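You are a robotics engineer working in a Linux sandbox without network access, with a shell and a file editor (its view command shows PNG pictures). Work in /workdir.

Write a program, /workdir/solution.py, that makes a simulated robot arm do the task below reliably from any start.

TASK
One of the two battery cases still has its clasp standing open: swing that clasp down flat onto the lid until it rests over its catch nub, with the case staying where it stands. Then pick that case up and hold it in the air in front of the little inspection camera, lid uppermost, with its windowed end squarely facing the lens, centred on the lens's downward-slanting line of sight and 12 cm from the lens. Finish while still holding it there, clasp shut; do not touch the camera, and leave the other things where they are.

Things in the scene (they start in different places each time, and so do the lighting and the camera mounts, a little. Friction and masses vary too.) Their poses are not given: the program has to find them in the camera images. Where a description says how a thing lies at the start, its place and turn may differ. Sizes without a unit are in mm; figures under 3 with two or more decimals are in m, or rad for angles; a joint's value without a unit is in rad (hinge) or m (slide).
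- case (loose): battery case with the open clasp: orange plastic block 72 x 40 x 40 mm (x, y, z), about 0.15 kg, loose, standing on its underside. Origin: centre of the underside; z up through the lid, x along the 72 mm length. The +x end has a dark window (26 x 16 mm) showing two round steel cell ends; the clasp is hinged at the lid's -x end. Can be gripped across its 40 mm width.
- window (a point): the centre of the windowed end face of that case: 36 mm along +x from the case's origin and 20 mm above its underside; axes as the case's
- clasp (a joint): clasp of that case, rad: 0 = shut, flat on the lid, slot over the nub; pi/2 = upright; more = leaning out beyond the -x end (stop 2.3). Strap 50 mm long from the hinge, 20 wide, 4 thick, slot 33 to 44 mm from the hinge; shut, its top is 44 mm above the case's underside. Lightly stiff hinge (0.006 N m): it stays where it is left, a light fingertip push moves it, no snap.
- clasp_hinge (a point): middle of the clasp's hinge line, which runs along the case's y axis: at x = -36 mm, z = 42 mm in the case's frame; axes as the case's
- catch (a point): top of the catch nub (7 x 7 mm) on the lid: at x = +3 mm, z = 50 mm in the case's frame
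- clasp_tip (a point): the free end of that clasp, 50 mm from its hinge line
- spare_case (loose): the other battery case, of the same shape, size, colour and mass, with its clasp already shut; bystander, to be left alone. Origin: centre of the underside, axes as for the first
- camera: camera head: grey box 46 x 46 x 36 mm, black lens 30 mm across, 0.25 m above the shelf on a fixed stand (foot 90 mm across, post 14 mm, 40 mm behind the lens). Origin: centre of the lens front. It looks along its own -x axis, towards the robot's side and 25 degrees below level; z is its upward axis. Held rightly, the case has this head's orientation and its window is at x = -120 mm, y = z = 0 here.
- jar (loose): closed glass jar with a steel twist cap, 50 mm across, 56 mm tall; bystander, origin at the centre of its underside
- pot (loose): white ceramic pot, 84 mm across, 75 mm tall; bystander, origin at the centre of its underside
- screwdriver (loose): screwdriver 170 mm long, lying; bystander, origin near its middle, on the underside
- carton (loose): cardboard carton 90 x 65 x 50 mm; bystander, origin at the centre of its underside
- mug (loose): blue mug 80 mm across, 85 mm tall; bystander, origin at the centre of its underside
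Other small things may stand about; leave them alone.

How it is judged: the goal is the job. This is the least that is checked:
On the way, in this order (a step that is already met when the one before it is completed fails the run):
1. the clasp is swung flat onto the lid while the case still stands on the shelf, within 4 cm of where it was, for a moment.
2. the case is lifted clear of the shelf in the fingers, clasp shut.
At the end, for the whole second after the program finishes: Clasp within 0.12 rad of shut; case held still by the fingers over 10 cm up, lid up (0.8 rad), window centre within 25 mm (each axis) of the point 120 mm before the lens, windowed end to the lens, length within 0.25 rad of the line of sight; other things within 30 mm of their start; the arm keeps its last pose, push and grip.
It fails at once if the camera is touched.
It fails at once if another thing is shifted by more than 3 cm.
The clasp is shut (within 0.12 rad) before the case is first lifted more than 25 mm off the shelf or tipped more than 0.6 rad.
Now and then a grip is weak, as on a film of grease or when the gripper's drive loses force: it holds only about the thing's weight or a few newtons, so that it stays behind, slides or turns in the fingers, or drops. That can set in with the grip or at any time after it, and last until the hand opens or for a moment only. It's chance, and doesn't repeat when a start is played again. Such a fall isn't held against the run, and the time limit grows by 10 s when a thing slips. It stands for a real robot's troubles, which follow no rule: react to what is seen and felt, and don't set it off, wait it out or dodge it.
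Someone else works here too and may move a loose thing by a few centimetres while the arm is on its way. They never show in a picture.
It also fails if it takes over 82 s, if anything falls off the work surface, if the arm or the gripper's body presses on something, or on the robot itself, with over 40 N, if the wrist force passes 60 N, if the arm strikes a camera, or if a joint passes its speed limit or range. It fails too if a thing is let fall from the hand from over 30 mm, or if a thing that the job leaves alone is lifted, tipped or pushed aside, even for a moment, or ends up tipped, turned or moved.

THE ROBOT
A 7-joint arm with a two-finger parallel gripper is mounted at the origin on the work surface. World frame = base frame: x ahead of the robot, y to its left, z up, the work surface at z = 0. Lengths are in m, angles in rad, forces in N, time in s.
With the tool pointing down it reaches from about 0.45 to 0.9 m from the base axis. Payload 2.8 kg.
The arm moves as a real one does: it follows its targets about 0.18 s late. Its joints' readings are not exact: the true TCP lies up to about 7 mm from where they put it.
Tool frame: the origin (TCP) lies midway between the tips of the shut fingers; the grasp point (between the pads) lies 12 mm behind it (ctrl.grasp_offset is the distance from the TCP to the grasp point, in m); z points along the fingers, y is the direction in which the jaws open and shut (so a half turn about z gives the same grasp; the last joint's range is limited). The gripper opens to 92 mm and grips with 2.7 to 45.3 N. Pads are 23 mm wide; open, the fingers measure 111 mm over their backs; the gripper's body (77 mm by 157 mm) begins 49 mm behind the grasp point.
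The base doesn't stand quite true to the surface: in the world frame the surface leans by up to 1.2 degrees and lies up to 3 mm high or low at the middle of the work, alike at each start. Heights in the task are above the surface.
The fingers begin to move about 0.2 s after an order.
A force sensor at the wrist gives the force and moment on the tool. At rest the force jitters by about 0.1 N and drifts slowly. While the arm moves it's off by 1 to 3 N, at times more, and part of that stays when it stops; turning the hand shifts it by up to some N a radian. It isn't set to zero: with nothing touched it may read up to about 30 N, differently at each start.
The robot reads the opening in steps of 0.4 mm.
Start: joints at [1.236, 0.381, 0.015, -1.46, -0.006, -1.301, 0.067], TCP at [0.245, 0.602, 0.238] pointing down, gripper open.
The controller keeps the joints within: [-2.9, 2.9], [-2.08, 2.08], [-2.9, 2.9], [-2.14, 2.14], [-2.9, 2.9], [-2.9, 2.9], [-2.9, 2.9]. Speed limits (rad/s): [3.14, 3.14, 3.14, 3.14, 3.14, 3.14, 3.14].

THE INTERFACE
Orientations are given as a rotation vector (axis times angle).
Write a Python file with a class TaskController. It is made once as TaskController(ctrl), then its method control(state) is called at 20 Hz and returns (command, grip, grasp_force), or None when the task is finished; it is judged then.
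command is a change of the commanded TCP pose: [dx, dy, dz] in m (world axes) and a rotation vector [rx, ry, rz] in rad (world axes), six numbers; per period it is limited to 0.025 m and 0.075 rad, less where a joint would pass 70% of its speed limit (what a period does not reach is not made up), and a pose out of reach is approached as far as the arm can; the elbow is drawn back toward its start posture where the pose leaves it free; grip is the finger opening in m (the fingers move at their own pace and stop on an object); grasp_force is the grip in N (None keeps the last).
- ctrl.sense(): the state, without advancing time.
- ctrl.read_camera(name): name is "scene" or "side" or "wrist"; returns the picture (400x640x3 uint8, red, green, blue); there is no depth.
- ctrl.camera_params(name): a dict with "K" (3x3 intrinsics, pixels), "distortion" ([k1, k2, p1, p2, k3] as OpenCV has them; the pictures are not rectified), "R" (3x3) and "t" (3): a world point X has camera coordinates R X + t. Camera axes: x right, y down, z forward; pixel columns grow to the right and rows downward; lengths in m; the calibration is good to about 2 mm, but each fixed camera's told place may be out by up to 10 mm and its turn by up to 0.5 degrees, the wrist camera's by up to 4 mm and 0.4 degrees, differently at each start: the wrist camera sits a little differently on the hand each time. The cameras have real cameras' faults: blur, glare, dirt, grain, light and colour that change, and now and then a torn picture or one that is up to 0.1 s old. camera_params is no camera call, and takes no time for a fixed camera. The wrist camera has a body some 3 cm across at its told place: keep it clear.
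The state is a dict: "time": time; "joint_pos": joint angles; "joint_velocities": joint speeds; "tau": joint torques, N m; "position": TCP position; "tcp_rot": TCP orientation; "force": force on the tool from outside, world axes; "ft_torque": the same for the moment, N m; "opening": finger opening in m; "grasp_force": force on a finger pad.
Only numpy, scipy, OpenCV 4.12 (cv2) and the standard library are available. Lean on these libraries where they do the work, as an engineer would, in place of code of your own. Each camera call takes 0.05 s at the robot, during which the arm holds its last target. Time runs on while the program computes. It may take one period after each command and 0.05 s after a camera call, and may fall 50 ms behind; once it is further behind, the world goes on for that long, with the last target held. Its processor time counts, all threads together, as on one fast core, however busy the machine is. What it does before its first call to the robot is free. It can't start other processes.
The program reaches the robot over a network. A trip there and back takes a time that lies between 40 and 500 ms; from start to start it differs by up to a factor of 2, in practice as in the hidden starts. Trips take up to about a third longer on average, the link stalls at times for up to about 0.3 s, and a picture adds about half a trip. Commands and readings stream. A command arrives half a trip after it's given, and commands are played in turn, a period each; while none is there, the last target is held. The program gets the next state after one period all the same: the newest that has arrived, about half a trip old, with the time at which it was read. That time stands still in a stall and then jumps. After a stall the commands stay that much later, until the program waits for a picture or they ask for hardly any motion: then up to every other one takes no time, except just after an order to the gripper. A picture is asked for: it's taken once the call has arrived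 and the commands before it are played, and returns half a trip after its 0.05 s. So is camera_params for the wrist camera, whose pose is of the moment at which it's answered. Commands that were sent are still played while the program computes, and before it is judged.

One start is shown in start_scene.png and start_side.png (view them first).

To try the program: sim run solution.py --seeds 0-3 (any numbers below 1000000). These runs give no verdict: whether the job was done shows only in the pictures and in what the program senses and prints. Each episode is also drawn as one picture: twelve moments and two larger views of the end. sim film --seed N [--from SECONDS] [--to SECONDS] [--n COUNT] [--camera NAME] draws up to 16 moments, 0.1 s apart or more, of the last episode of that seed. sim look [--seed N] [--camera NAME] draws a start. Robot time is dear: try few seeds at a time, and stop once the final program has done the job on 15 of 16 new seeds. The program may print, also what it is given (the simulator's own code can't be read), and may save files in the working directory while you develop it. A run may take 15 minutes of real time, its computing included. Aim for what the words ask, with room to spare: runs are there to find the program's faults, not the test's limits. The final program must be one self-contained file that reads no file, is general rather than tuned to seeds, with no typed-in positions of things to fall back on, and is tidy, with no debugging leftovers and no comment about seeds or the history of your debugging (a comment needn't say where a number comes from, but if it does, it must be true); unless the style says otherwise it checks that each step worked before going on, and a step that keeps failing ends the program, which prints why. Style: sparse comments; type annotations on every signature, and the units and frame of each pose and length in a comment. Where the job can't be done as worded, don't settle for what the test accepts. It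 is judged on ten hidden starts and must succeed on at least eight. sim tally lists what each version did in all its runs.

View /workdir/start_scene.png

View /workdir/start_side.png

```bash
cd /workdir; ls -la; sim --help; sim run --help; sim film --help; sim look --help; nproc; python3 -V; python3 -c "import matplotlib; print(matplotlib.__version__)"
```

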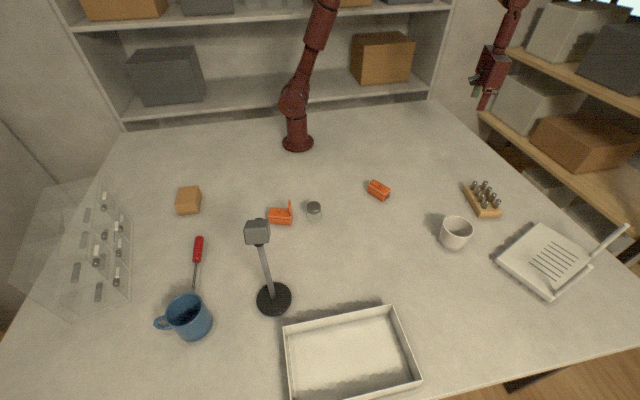

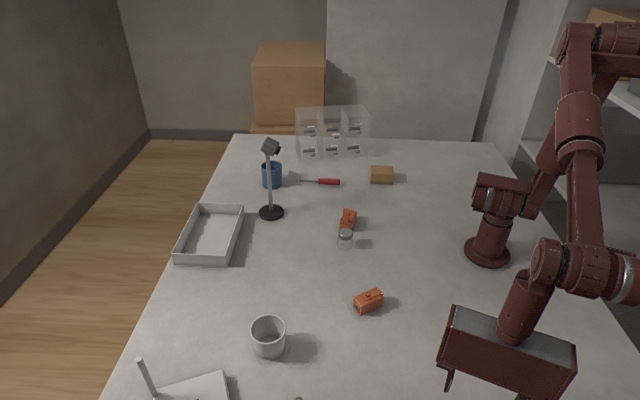

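```text
total 748
drwxr-xr-x  3 agent agent   4096 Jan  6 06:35 .
drwxr-xr-x 23 root  root    4096 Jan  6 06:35 ..
drwxr-xr-x  2 agent agent   4096 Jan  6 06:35 pics
-rw-r--r--  1 agent agent 442798 Jan  1  1970 start_scene.png
-rw-r--r--  1 agent agent 306202 Jan  1  1970 start_side.png
usage: sim [-h] {run,look,film,tally} ...

positional arguments:
  {run,look,film,tally}

options:
  -h, --help            show this help message and exit
usage: sim run [-h] [--seeds SEEDS] [--film] program

positional arguments:
  program

options:
  -h, --help     show this help message and exit
  --seeds SEEDS
  --film
usage: sim film [-h] [--seed SEED] [--from START] [--to STOP] [--n N]
                [--camera CAMERA]

options:
  -h, --help       show this help message and exit
  --seed SEED
  --from START
  --to STOP
  --n N
  --camera CAMERA
usage: sim look [-h] [--seed SEED] [--camera CAMERA]

options:
  -h, --help       show this help message and exit
  --seed SEED
  --camera CAMERA
4
Python 3.13.15
Traceback (most recent call last):
  File "<string>", line 1, in <module>
    import matplotlib; print(matplotlib.__version__)
    ^^^^^^^^^^^^^^^^^
ModuleNotFoundError: No module named 'matplotlib'
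```

```bash
cd /workdir; for s in 1 2 3; do for c in scene side wrist; do sim look --seed $s --camera $c; done; done; ls pics; sim tally
```

```text
picture: /workdir/pics/look_1.png
picture: /workdir/pics/look_2.png
picture: /workdir/pics/look_3.png
picture: /workdir/pics/look_4.png
picture: /workdir/pics/look_5.png
picture: /workdir/pics/look_6.png
picture: /workdir/pics/look_7.png
picture: /workdir/pics/look_8.png
picture: /workdir/pics/look_9.png
look_1.png
look_2.png
look_3.png
look_4.png
look_5.png
look_6.png
look_7.png
look_8.png
look_9.png
no runs yet
```

```bash
cd /workdir; python3 -c "
import cv2,numpy as np
im=[cv2.imread(f'pics/look_{i}.png') for i in range(1,10)]
print(im[0].shape)
cv2.imwrite('m.png',np.vstack([np.hstack(im[i*3:i*3+3]) for i in range(3)]))"
```

View /workdir/m.png

```text
(400, 640, 3)
```

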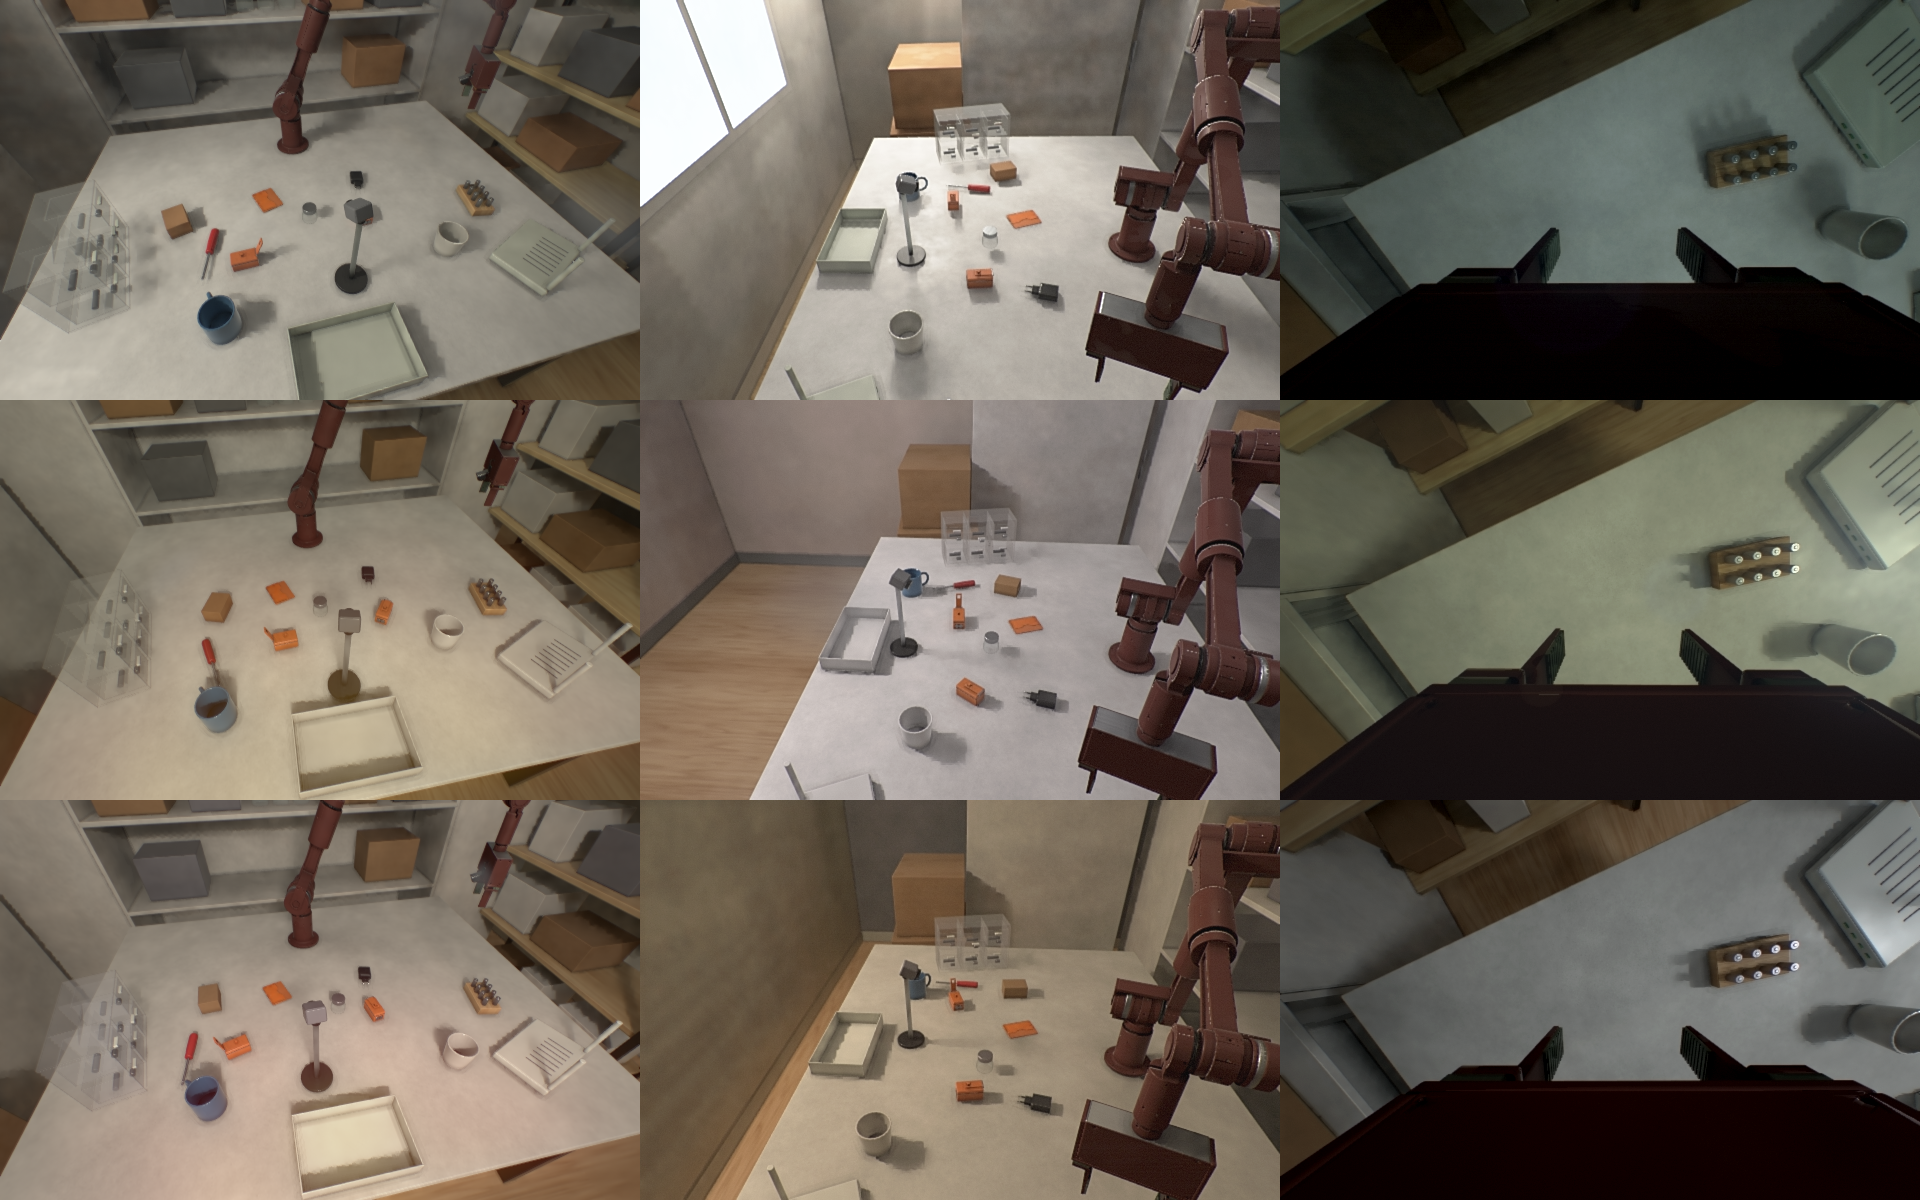

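```bash
cd /workdir; mkdir -p dev data; cat > dev/probe.py <<'E'
import numpy as np, cv2, pickle, time
np.set_printoptions(precision=4, suppress=True)
class TaskController:
    def __init__(s, ctrl):
        s.c=ctrl
        print([a for a in dir(ctrl) if not a.startswith('_')], ctrl.grasp_offset)
        print(ctrl.sense())
        d={}
        for n in ('scene','side','wrist'):
            p=ctrl.camera_params(n); print(n,p, -np.array(p['R']).T@np.array(p['t']), ctrl.sense()['time'])
            d[n]=(ctrl.read_camera(n),p)
            print(ctrl.sense()['time'])
        d['state']=ctrl.sense()
        pickle.dump(d,open('/workdir/data/start_%d.pkl'%(time.time()*10%1e7),'wb'))
    def control(s, st):
        return None
E
sim run dev/probe.py --seeds 1; ls data pics
```

```text
seed 1: ran (2.63 s)
  peaks (forces smoothed over 0.04 s; joint_speed as a share of its limit): {'wrist_N': 0.03, 'joint_speed': 0.0}
  printed:
    ['PlanningError', 'camera_params', 'grasp_offset', 'read_camera', 'sense'] 0.0115
    {'time': 0.0, 'joint_pos': array([ 1.2346,  0.3809,  0.0176, -1.46  , -0.0031, -1.3016,  0.0678]), 'joint_velocities': array([-0.0009, -0.0002,  0.0007,  0.0013,  0.0006,  0.0006,  0.0002]), 'tau': array([  0.1423, -24.7193,  -0.8376,  12.0938,  -0.5309,   0.0135,
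             0.0063]), 'position': array([0.2436, 0.6024, 0.2382]), 'tcp_rot': array([-2.605 , -1.7518,  0.0044]), 'force': array([ 0.7772, -5.2259, -2.3353]), 'ft_torque': array([-0.0547,  0.0162, -0.064 ]), 'grasp_force': 0.0, 'opening': 0.09151200000000001}
    scene {'K': array([[280.5926,   0.    , 319.5   ],
           [  0.    , 280.5926, 199.5   ],
           [  0.    ,   0.    ,   1.    ]]), 'distortion': array([ 0.003 , -0.0001,  0.    ,  0.    ,  0.    ]), 'R': array([[ 0.2392,  0.971 , -0.0025],
           [ 0.6819, -0.1698, -0.7114],
           [-0.6912,  0.1684, -0.7028]]), 't': array([-0.1183, -0.2486,  1.2313])} [ 1.0489 -0.1347  0.6881] 0.0
    0.25
    side {'K': array([[392.82,   0.  , 321.86],
           [  0.  , 392.22, 203.25],
           [  0.  ,   0.  ,   1.  ]]), 'distortion': array([-0.0536,  0.0599,  0.0004,  0.0013, -0.0205]), 'R': array([[-0.9996, -0.02  , -0.0205],
           [ 0.0056,  0.5672, -0.8236],
           [ 0.0281, -0.8234, -0.5668]]), 't': array([0.525 , 0.1358, 1.2155])} [0.4899 0.9343 0.8115] 0.25
    0.6
    wrist {'K': array([[195.9733,   0.    , 327.4333],
           [  0.    , 195.9   , 203.4467],
           [  0.    ,   0.    ,   1.    ]]), 'distortion': array([0., 0., 0., 0., 0.]), 'R': array([[ 0.9266, -0.3761, -0.0045],
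           [-0.3624, -0.896 ,  0.2564],
           [-0.1005, -0.2359, -0.9666]]), 't': array([0.0119, 0.5949, 0.5516])} [0.26   0.6677 0.3807] 0.8167
    1.2333
1 run
data:
start_2174194.pkl

pics:
look_1.png
look_2.png
look_3.png
look_4.png
look_5.png
look_6.png
look_7.png
look_8.png
look_9.png
```

```bash
cd /workdir; for s in 4 5 6 7 8 9 10 11 12 13 14 15; do sim look --seed $s --camera scene;  sim look --seed $s --camera side; done >/dev/null; python3 -c "
import cv2,numpy as np
im=[cv2.imread(f'pics/look_{i}.png') for i in range(10,34)]
a=[cv2.resize(i[130:350,140:480],None,fx=1.45,fy=1.45,interpolation=cv2.INTER_CUBIC) for i in im[0::2]]
b=[cv2.resize(i[120:340,170:510],None,fx=1.45,fy=1.45,interpolation=cv2.INTER_CUBIC) for i in im[1::2]]
cv2.imwrite('m.png',np.vstack([np.hstack(a[i*4:i*4+4]) for i in range(3)]))
cv2.imwrite('m2.png',np.vstack([np.hstack(b[i*4:i*4+4]) for i in range(3)]))"
```

View /workdir/m.png

View /workdir/m2.png

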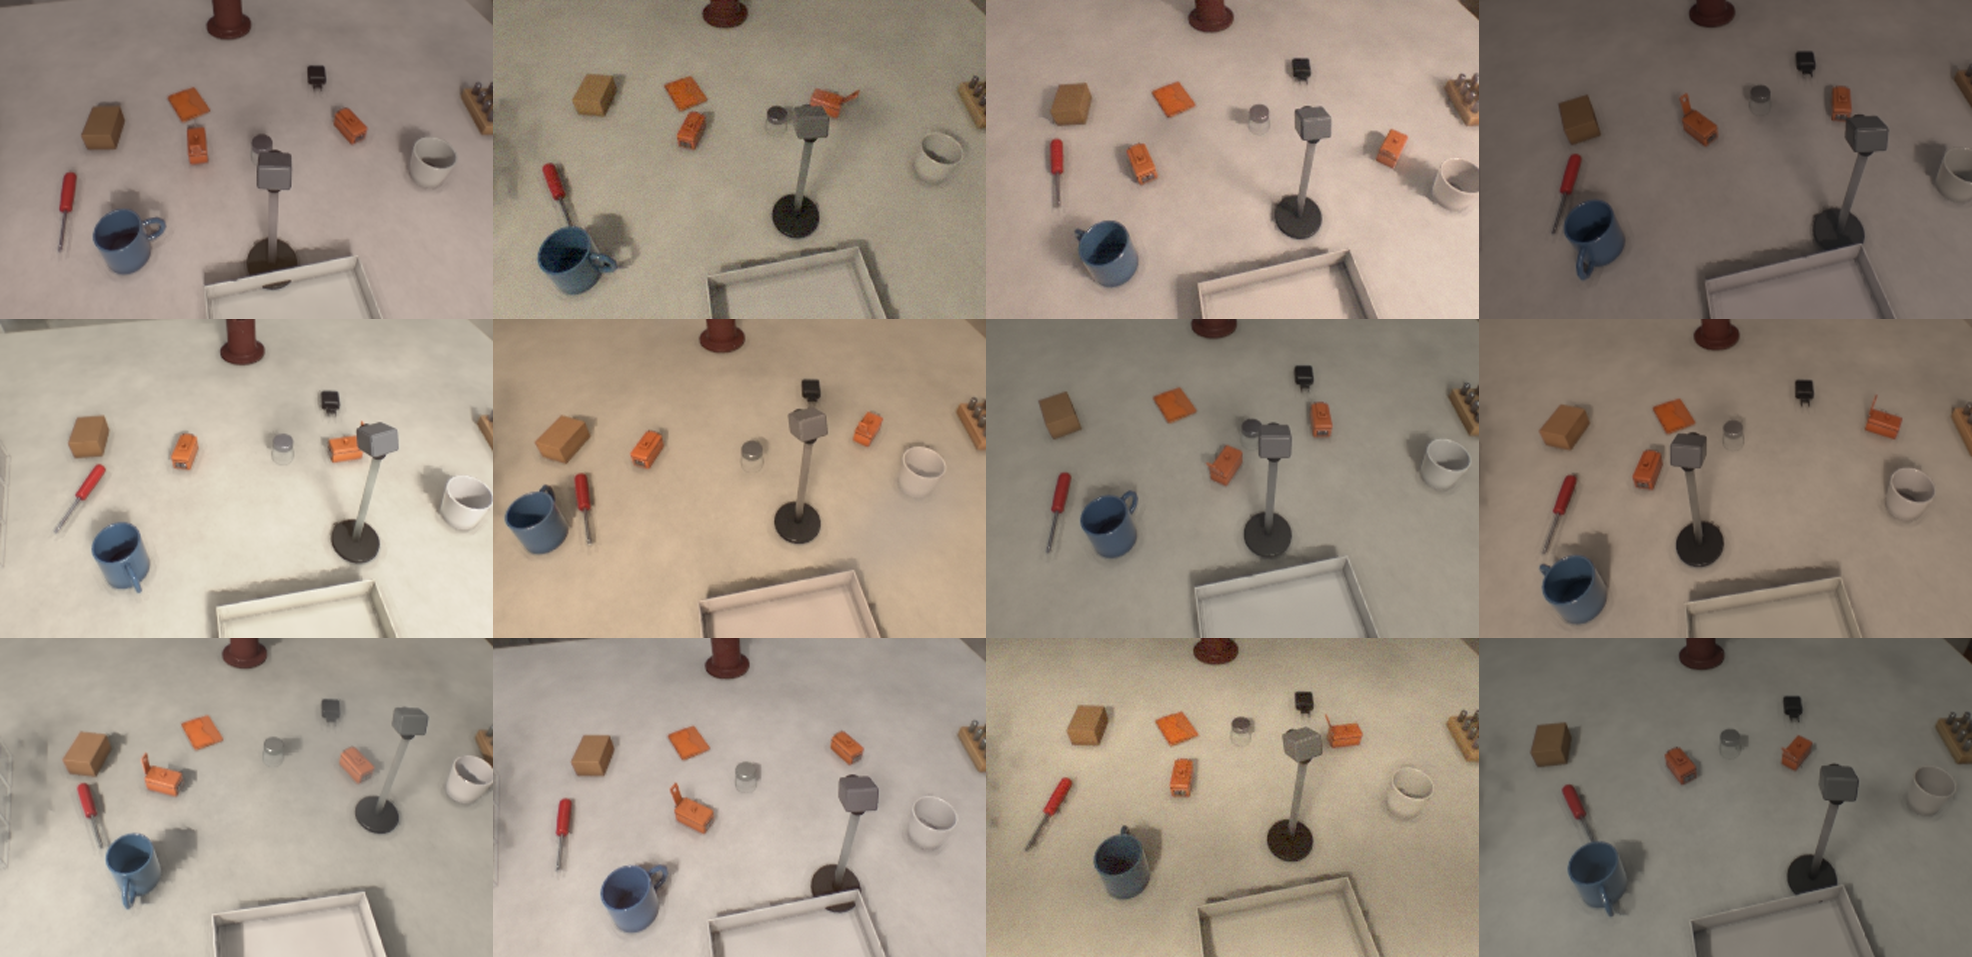

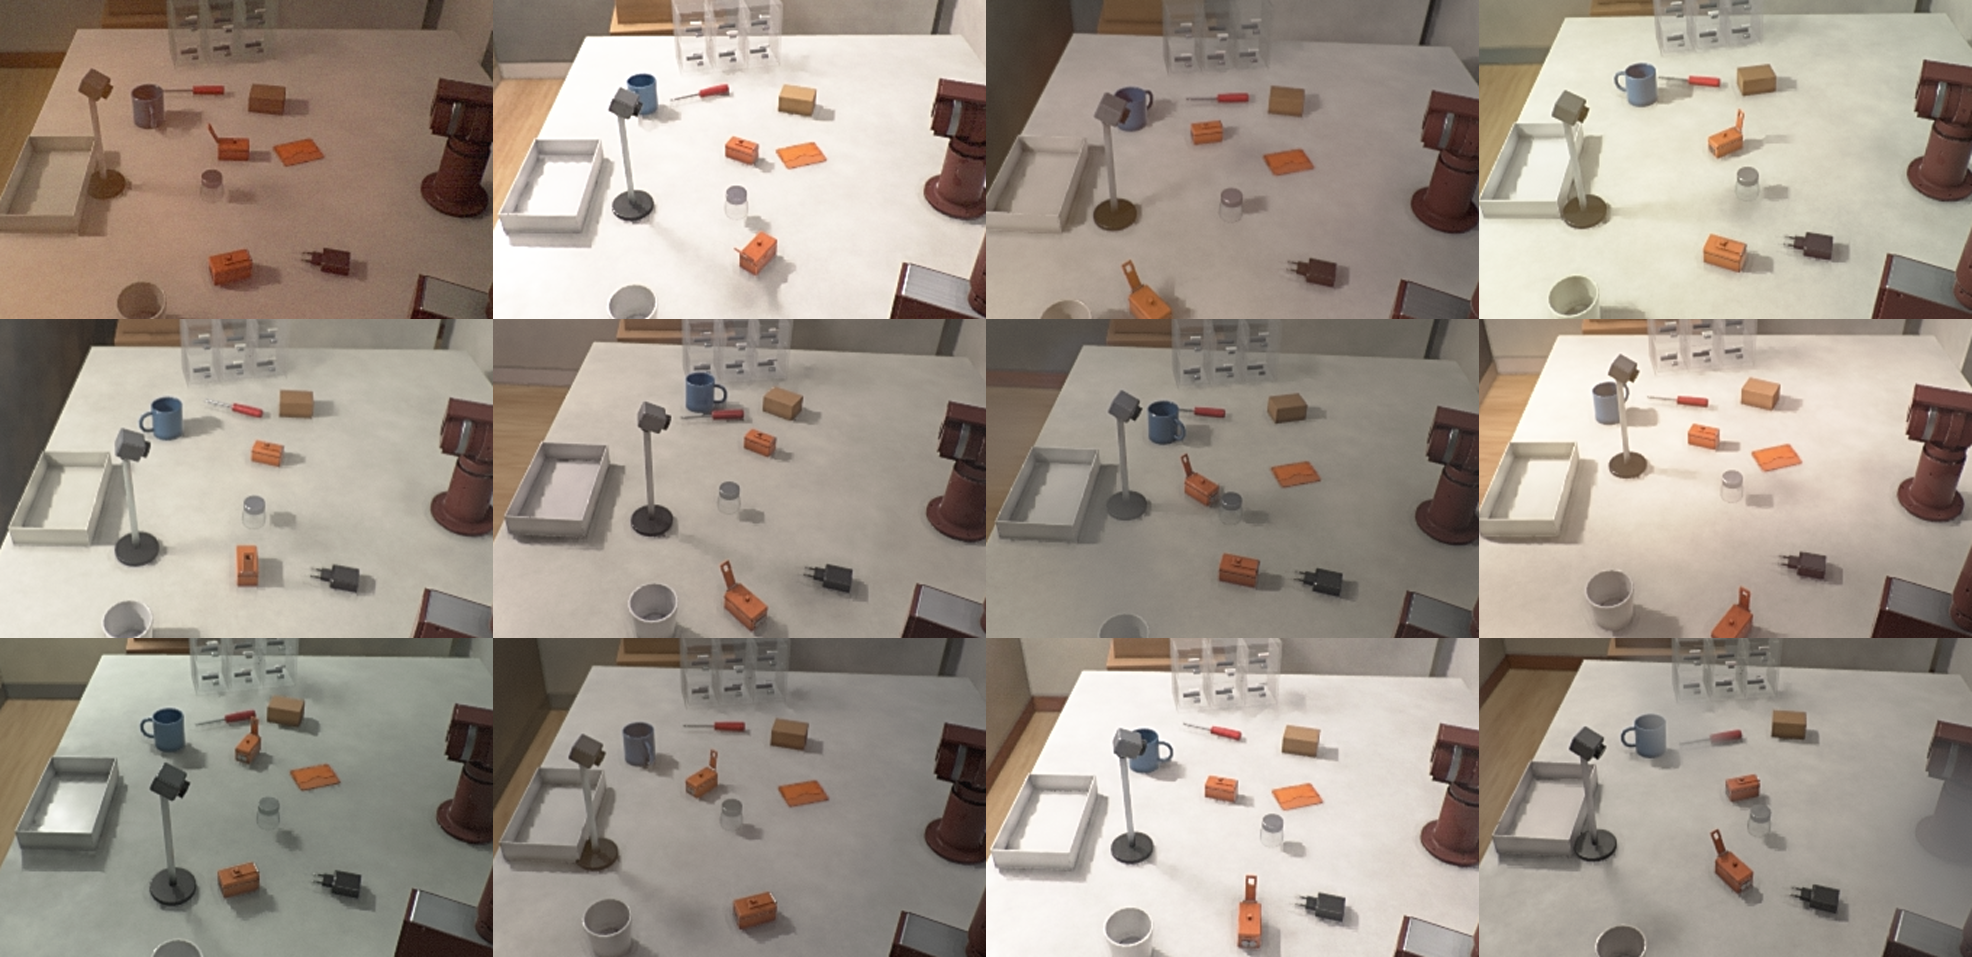

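```bash
cd /workdir; cat > dev/rough.py <<'E'
import pickle,glob,numpy as np,cv2
np.set_printoptions(precision=3, suppress=True)
d=pickle.load(open(glob.glob('data/start*')[0],'rb'))
p=d['scene'][1]
def bp(u,v,z):
    R,t=p['R'],p['t'];C=-R.T@t;r=R.T@np.linalg.solve(p['K'],[u,v,1]);return C+r*(z-C[2])/r[2]
for i in [1,4,7]+list(range(10,34,2)):
    im=cv2.imread(f'pics/look_{i}.png').astype(np.float32)
    im=cv2.GaussianBlur(im,(0,0),1)
    w=np.median(im[150:330,180:460].reshape(-1,3),0);n=im/w
    o=(n[...,2]-n[...,0])/(n.sum(2)+.05)
    m=(o>0.3).astype(np.uint8);m[:160]=0;m[:,:200]=0;m[:,440:]=0;m[330:]=0
    k,l,s,c=cv2.connectedComponentsWithStats(m)
    f=(n.mean(2)<0.45).astype(np.uint8);f[:240]=0;f[:,:255]=0;f[:,440:]=0;f[330:]=0
    k2,l2,s2,c2=cv2.connectedComponentsWithStats(f);j=1+np.argmax(s2[1:,4])
    print(i,'foot',bp(*c2[j],0.01)[:2],[(bp(*c[j],0.02)[:2],np.median(n[l==j],0)) for j in range(1,k) if s[j,4]>80])
E
python3 dev/rough.py | sed 's/array//g; s/, dtype=float32//g'
```

```text
1 foot [0.695 0.037] [(([ 0.349, -0.151]), ([0.333, 0.612, 1.084])), (([ 0.481, -0.325]), ([0.332, 0.328, 0.883]))]
4 foot [0.714 0.008] [(([ 0.322, -0.103]), ([0.28 , 0.556, 0.968])), (([0.483, 0.222]), ([0.343, 0.579, 0.941])), (([ 0.518, -0.116]), ([0.349, 0.637, 1.039])), (([ 0.516, -0.333]), ([0.296, 0.352, 0.818]))]
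7 foot [ 0.667 -0.052] [(([ 0.322, -0.114]), ([0.306, 0.583, 1.028])), (([0.465, 0.193]), ([0.354, 0.584, 1.01 ])), (([ 0.508, -0.259]), ([0.39 , 0.622, 1.069]))]
10 foot [ 0.756 -0.048] [(([ 0.361, -0.142]), ([0.29, 0.57, 0.99])), (([0.504, 0.202]), ([0.323, 0.532, 0.945])), (([ 0.467, -0.134]), ([0.301, 0.504, 0.908]))]
12 foot [0.694 0.03 ] [(([ 0.326, -0.128]), ([0.286, 0.561, 1.008])), (([ 0.435, -0.126]), ([0.314, 0.507, 0.949]))]
14 foot [0.699 0.044] [(([ 0.343, -0.143]), ([0.295, 0.548, 0.957])), (([ 0.501, -0.226]), ([0.333, 0.55 , 0.919]))]
16 foot [0.744 0.114] [(([ 0.433, -0.081]), ([0.31 , 0.543, 0.949])), (([ 0.506, -0.347]), ([0.314, 0.309, 0.919]))]
18 foot [0.729 0.117] [(([ 0.434, -0.157]), ([0.344, 0.56 , 0.947]))]
20 foot [0.67  0.041] [(([ 0.411, -0.222]), ([0.359, 0.578, 1.008])), (([ 0.506, -0.352]), ([0.292, 0.295, 0.777]))]
22 foot [ 0.684 -0.009] [(([ 0.298, -0.136]), ([0.316, 0.588, 1.037])), (([0.416, 0.2  ]), ([0.369, 0.556, 0.975]))]
24 foot [ 0.676 -0.119] [(([ 0.34 , -0.125]), ([0.273, 0.556, 1.004])), (([0.469, 0.356]), ([0.321, 0.5  , 0.919])), (([ 0.477, -0.196]), ([0.324, 0.525, 0.97 ]))]
26 foot [0.653 0.204] [(([ 0.336, -0.114]), ([0.404, 0.661, 1.173]))]
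28 foot [0.759 0.077] [(([ 0.367, -0.131]), ([0.329, 0.588, 1.036])), (([0.459, 0.231]), ([0.334, 0.546, 0.924]))]
30 foot [0.668 0.041] [(([ 0.314, -0.133]), ([0.332, 0.645, 1.13 ])), (([0.424, 0.261]), ([0.35 , 0.571, 0.995])), (([ 0.456, -0.135]), ([0.359, 0.594, 1.039]))]
32 foot [0.744 0.068] [(([0.45, 0.15]), ([0.302, 0.476, 0.895]))]
```

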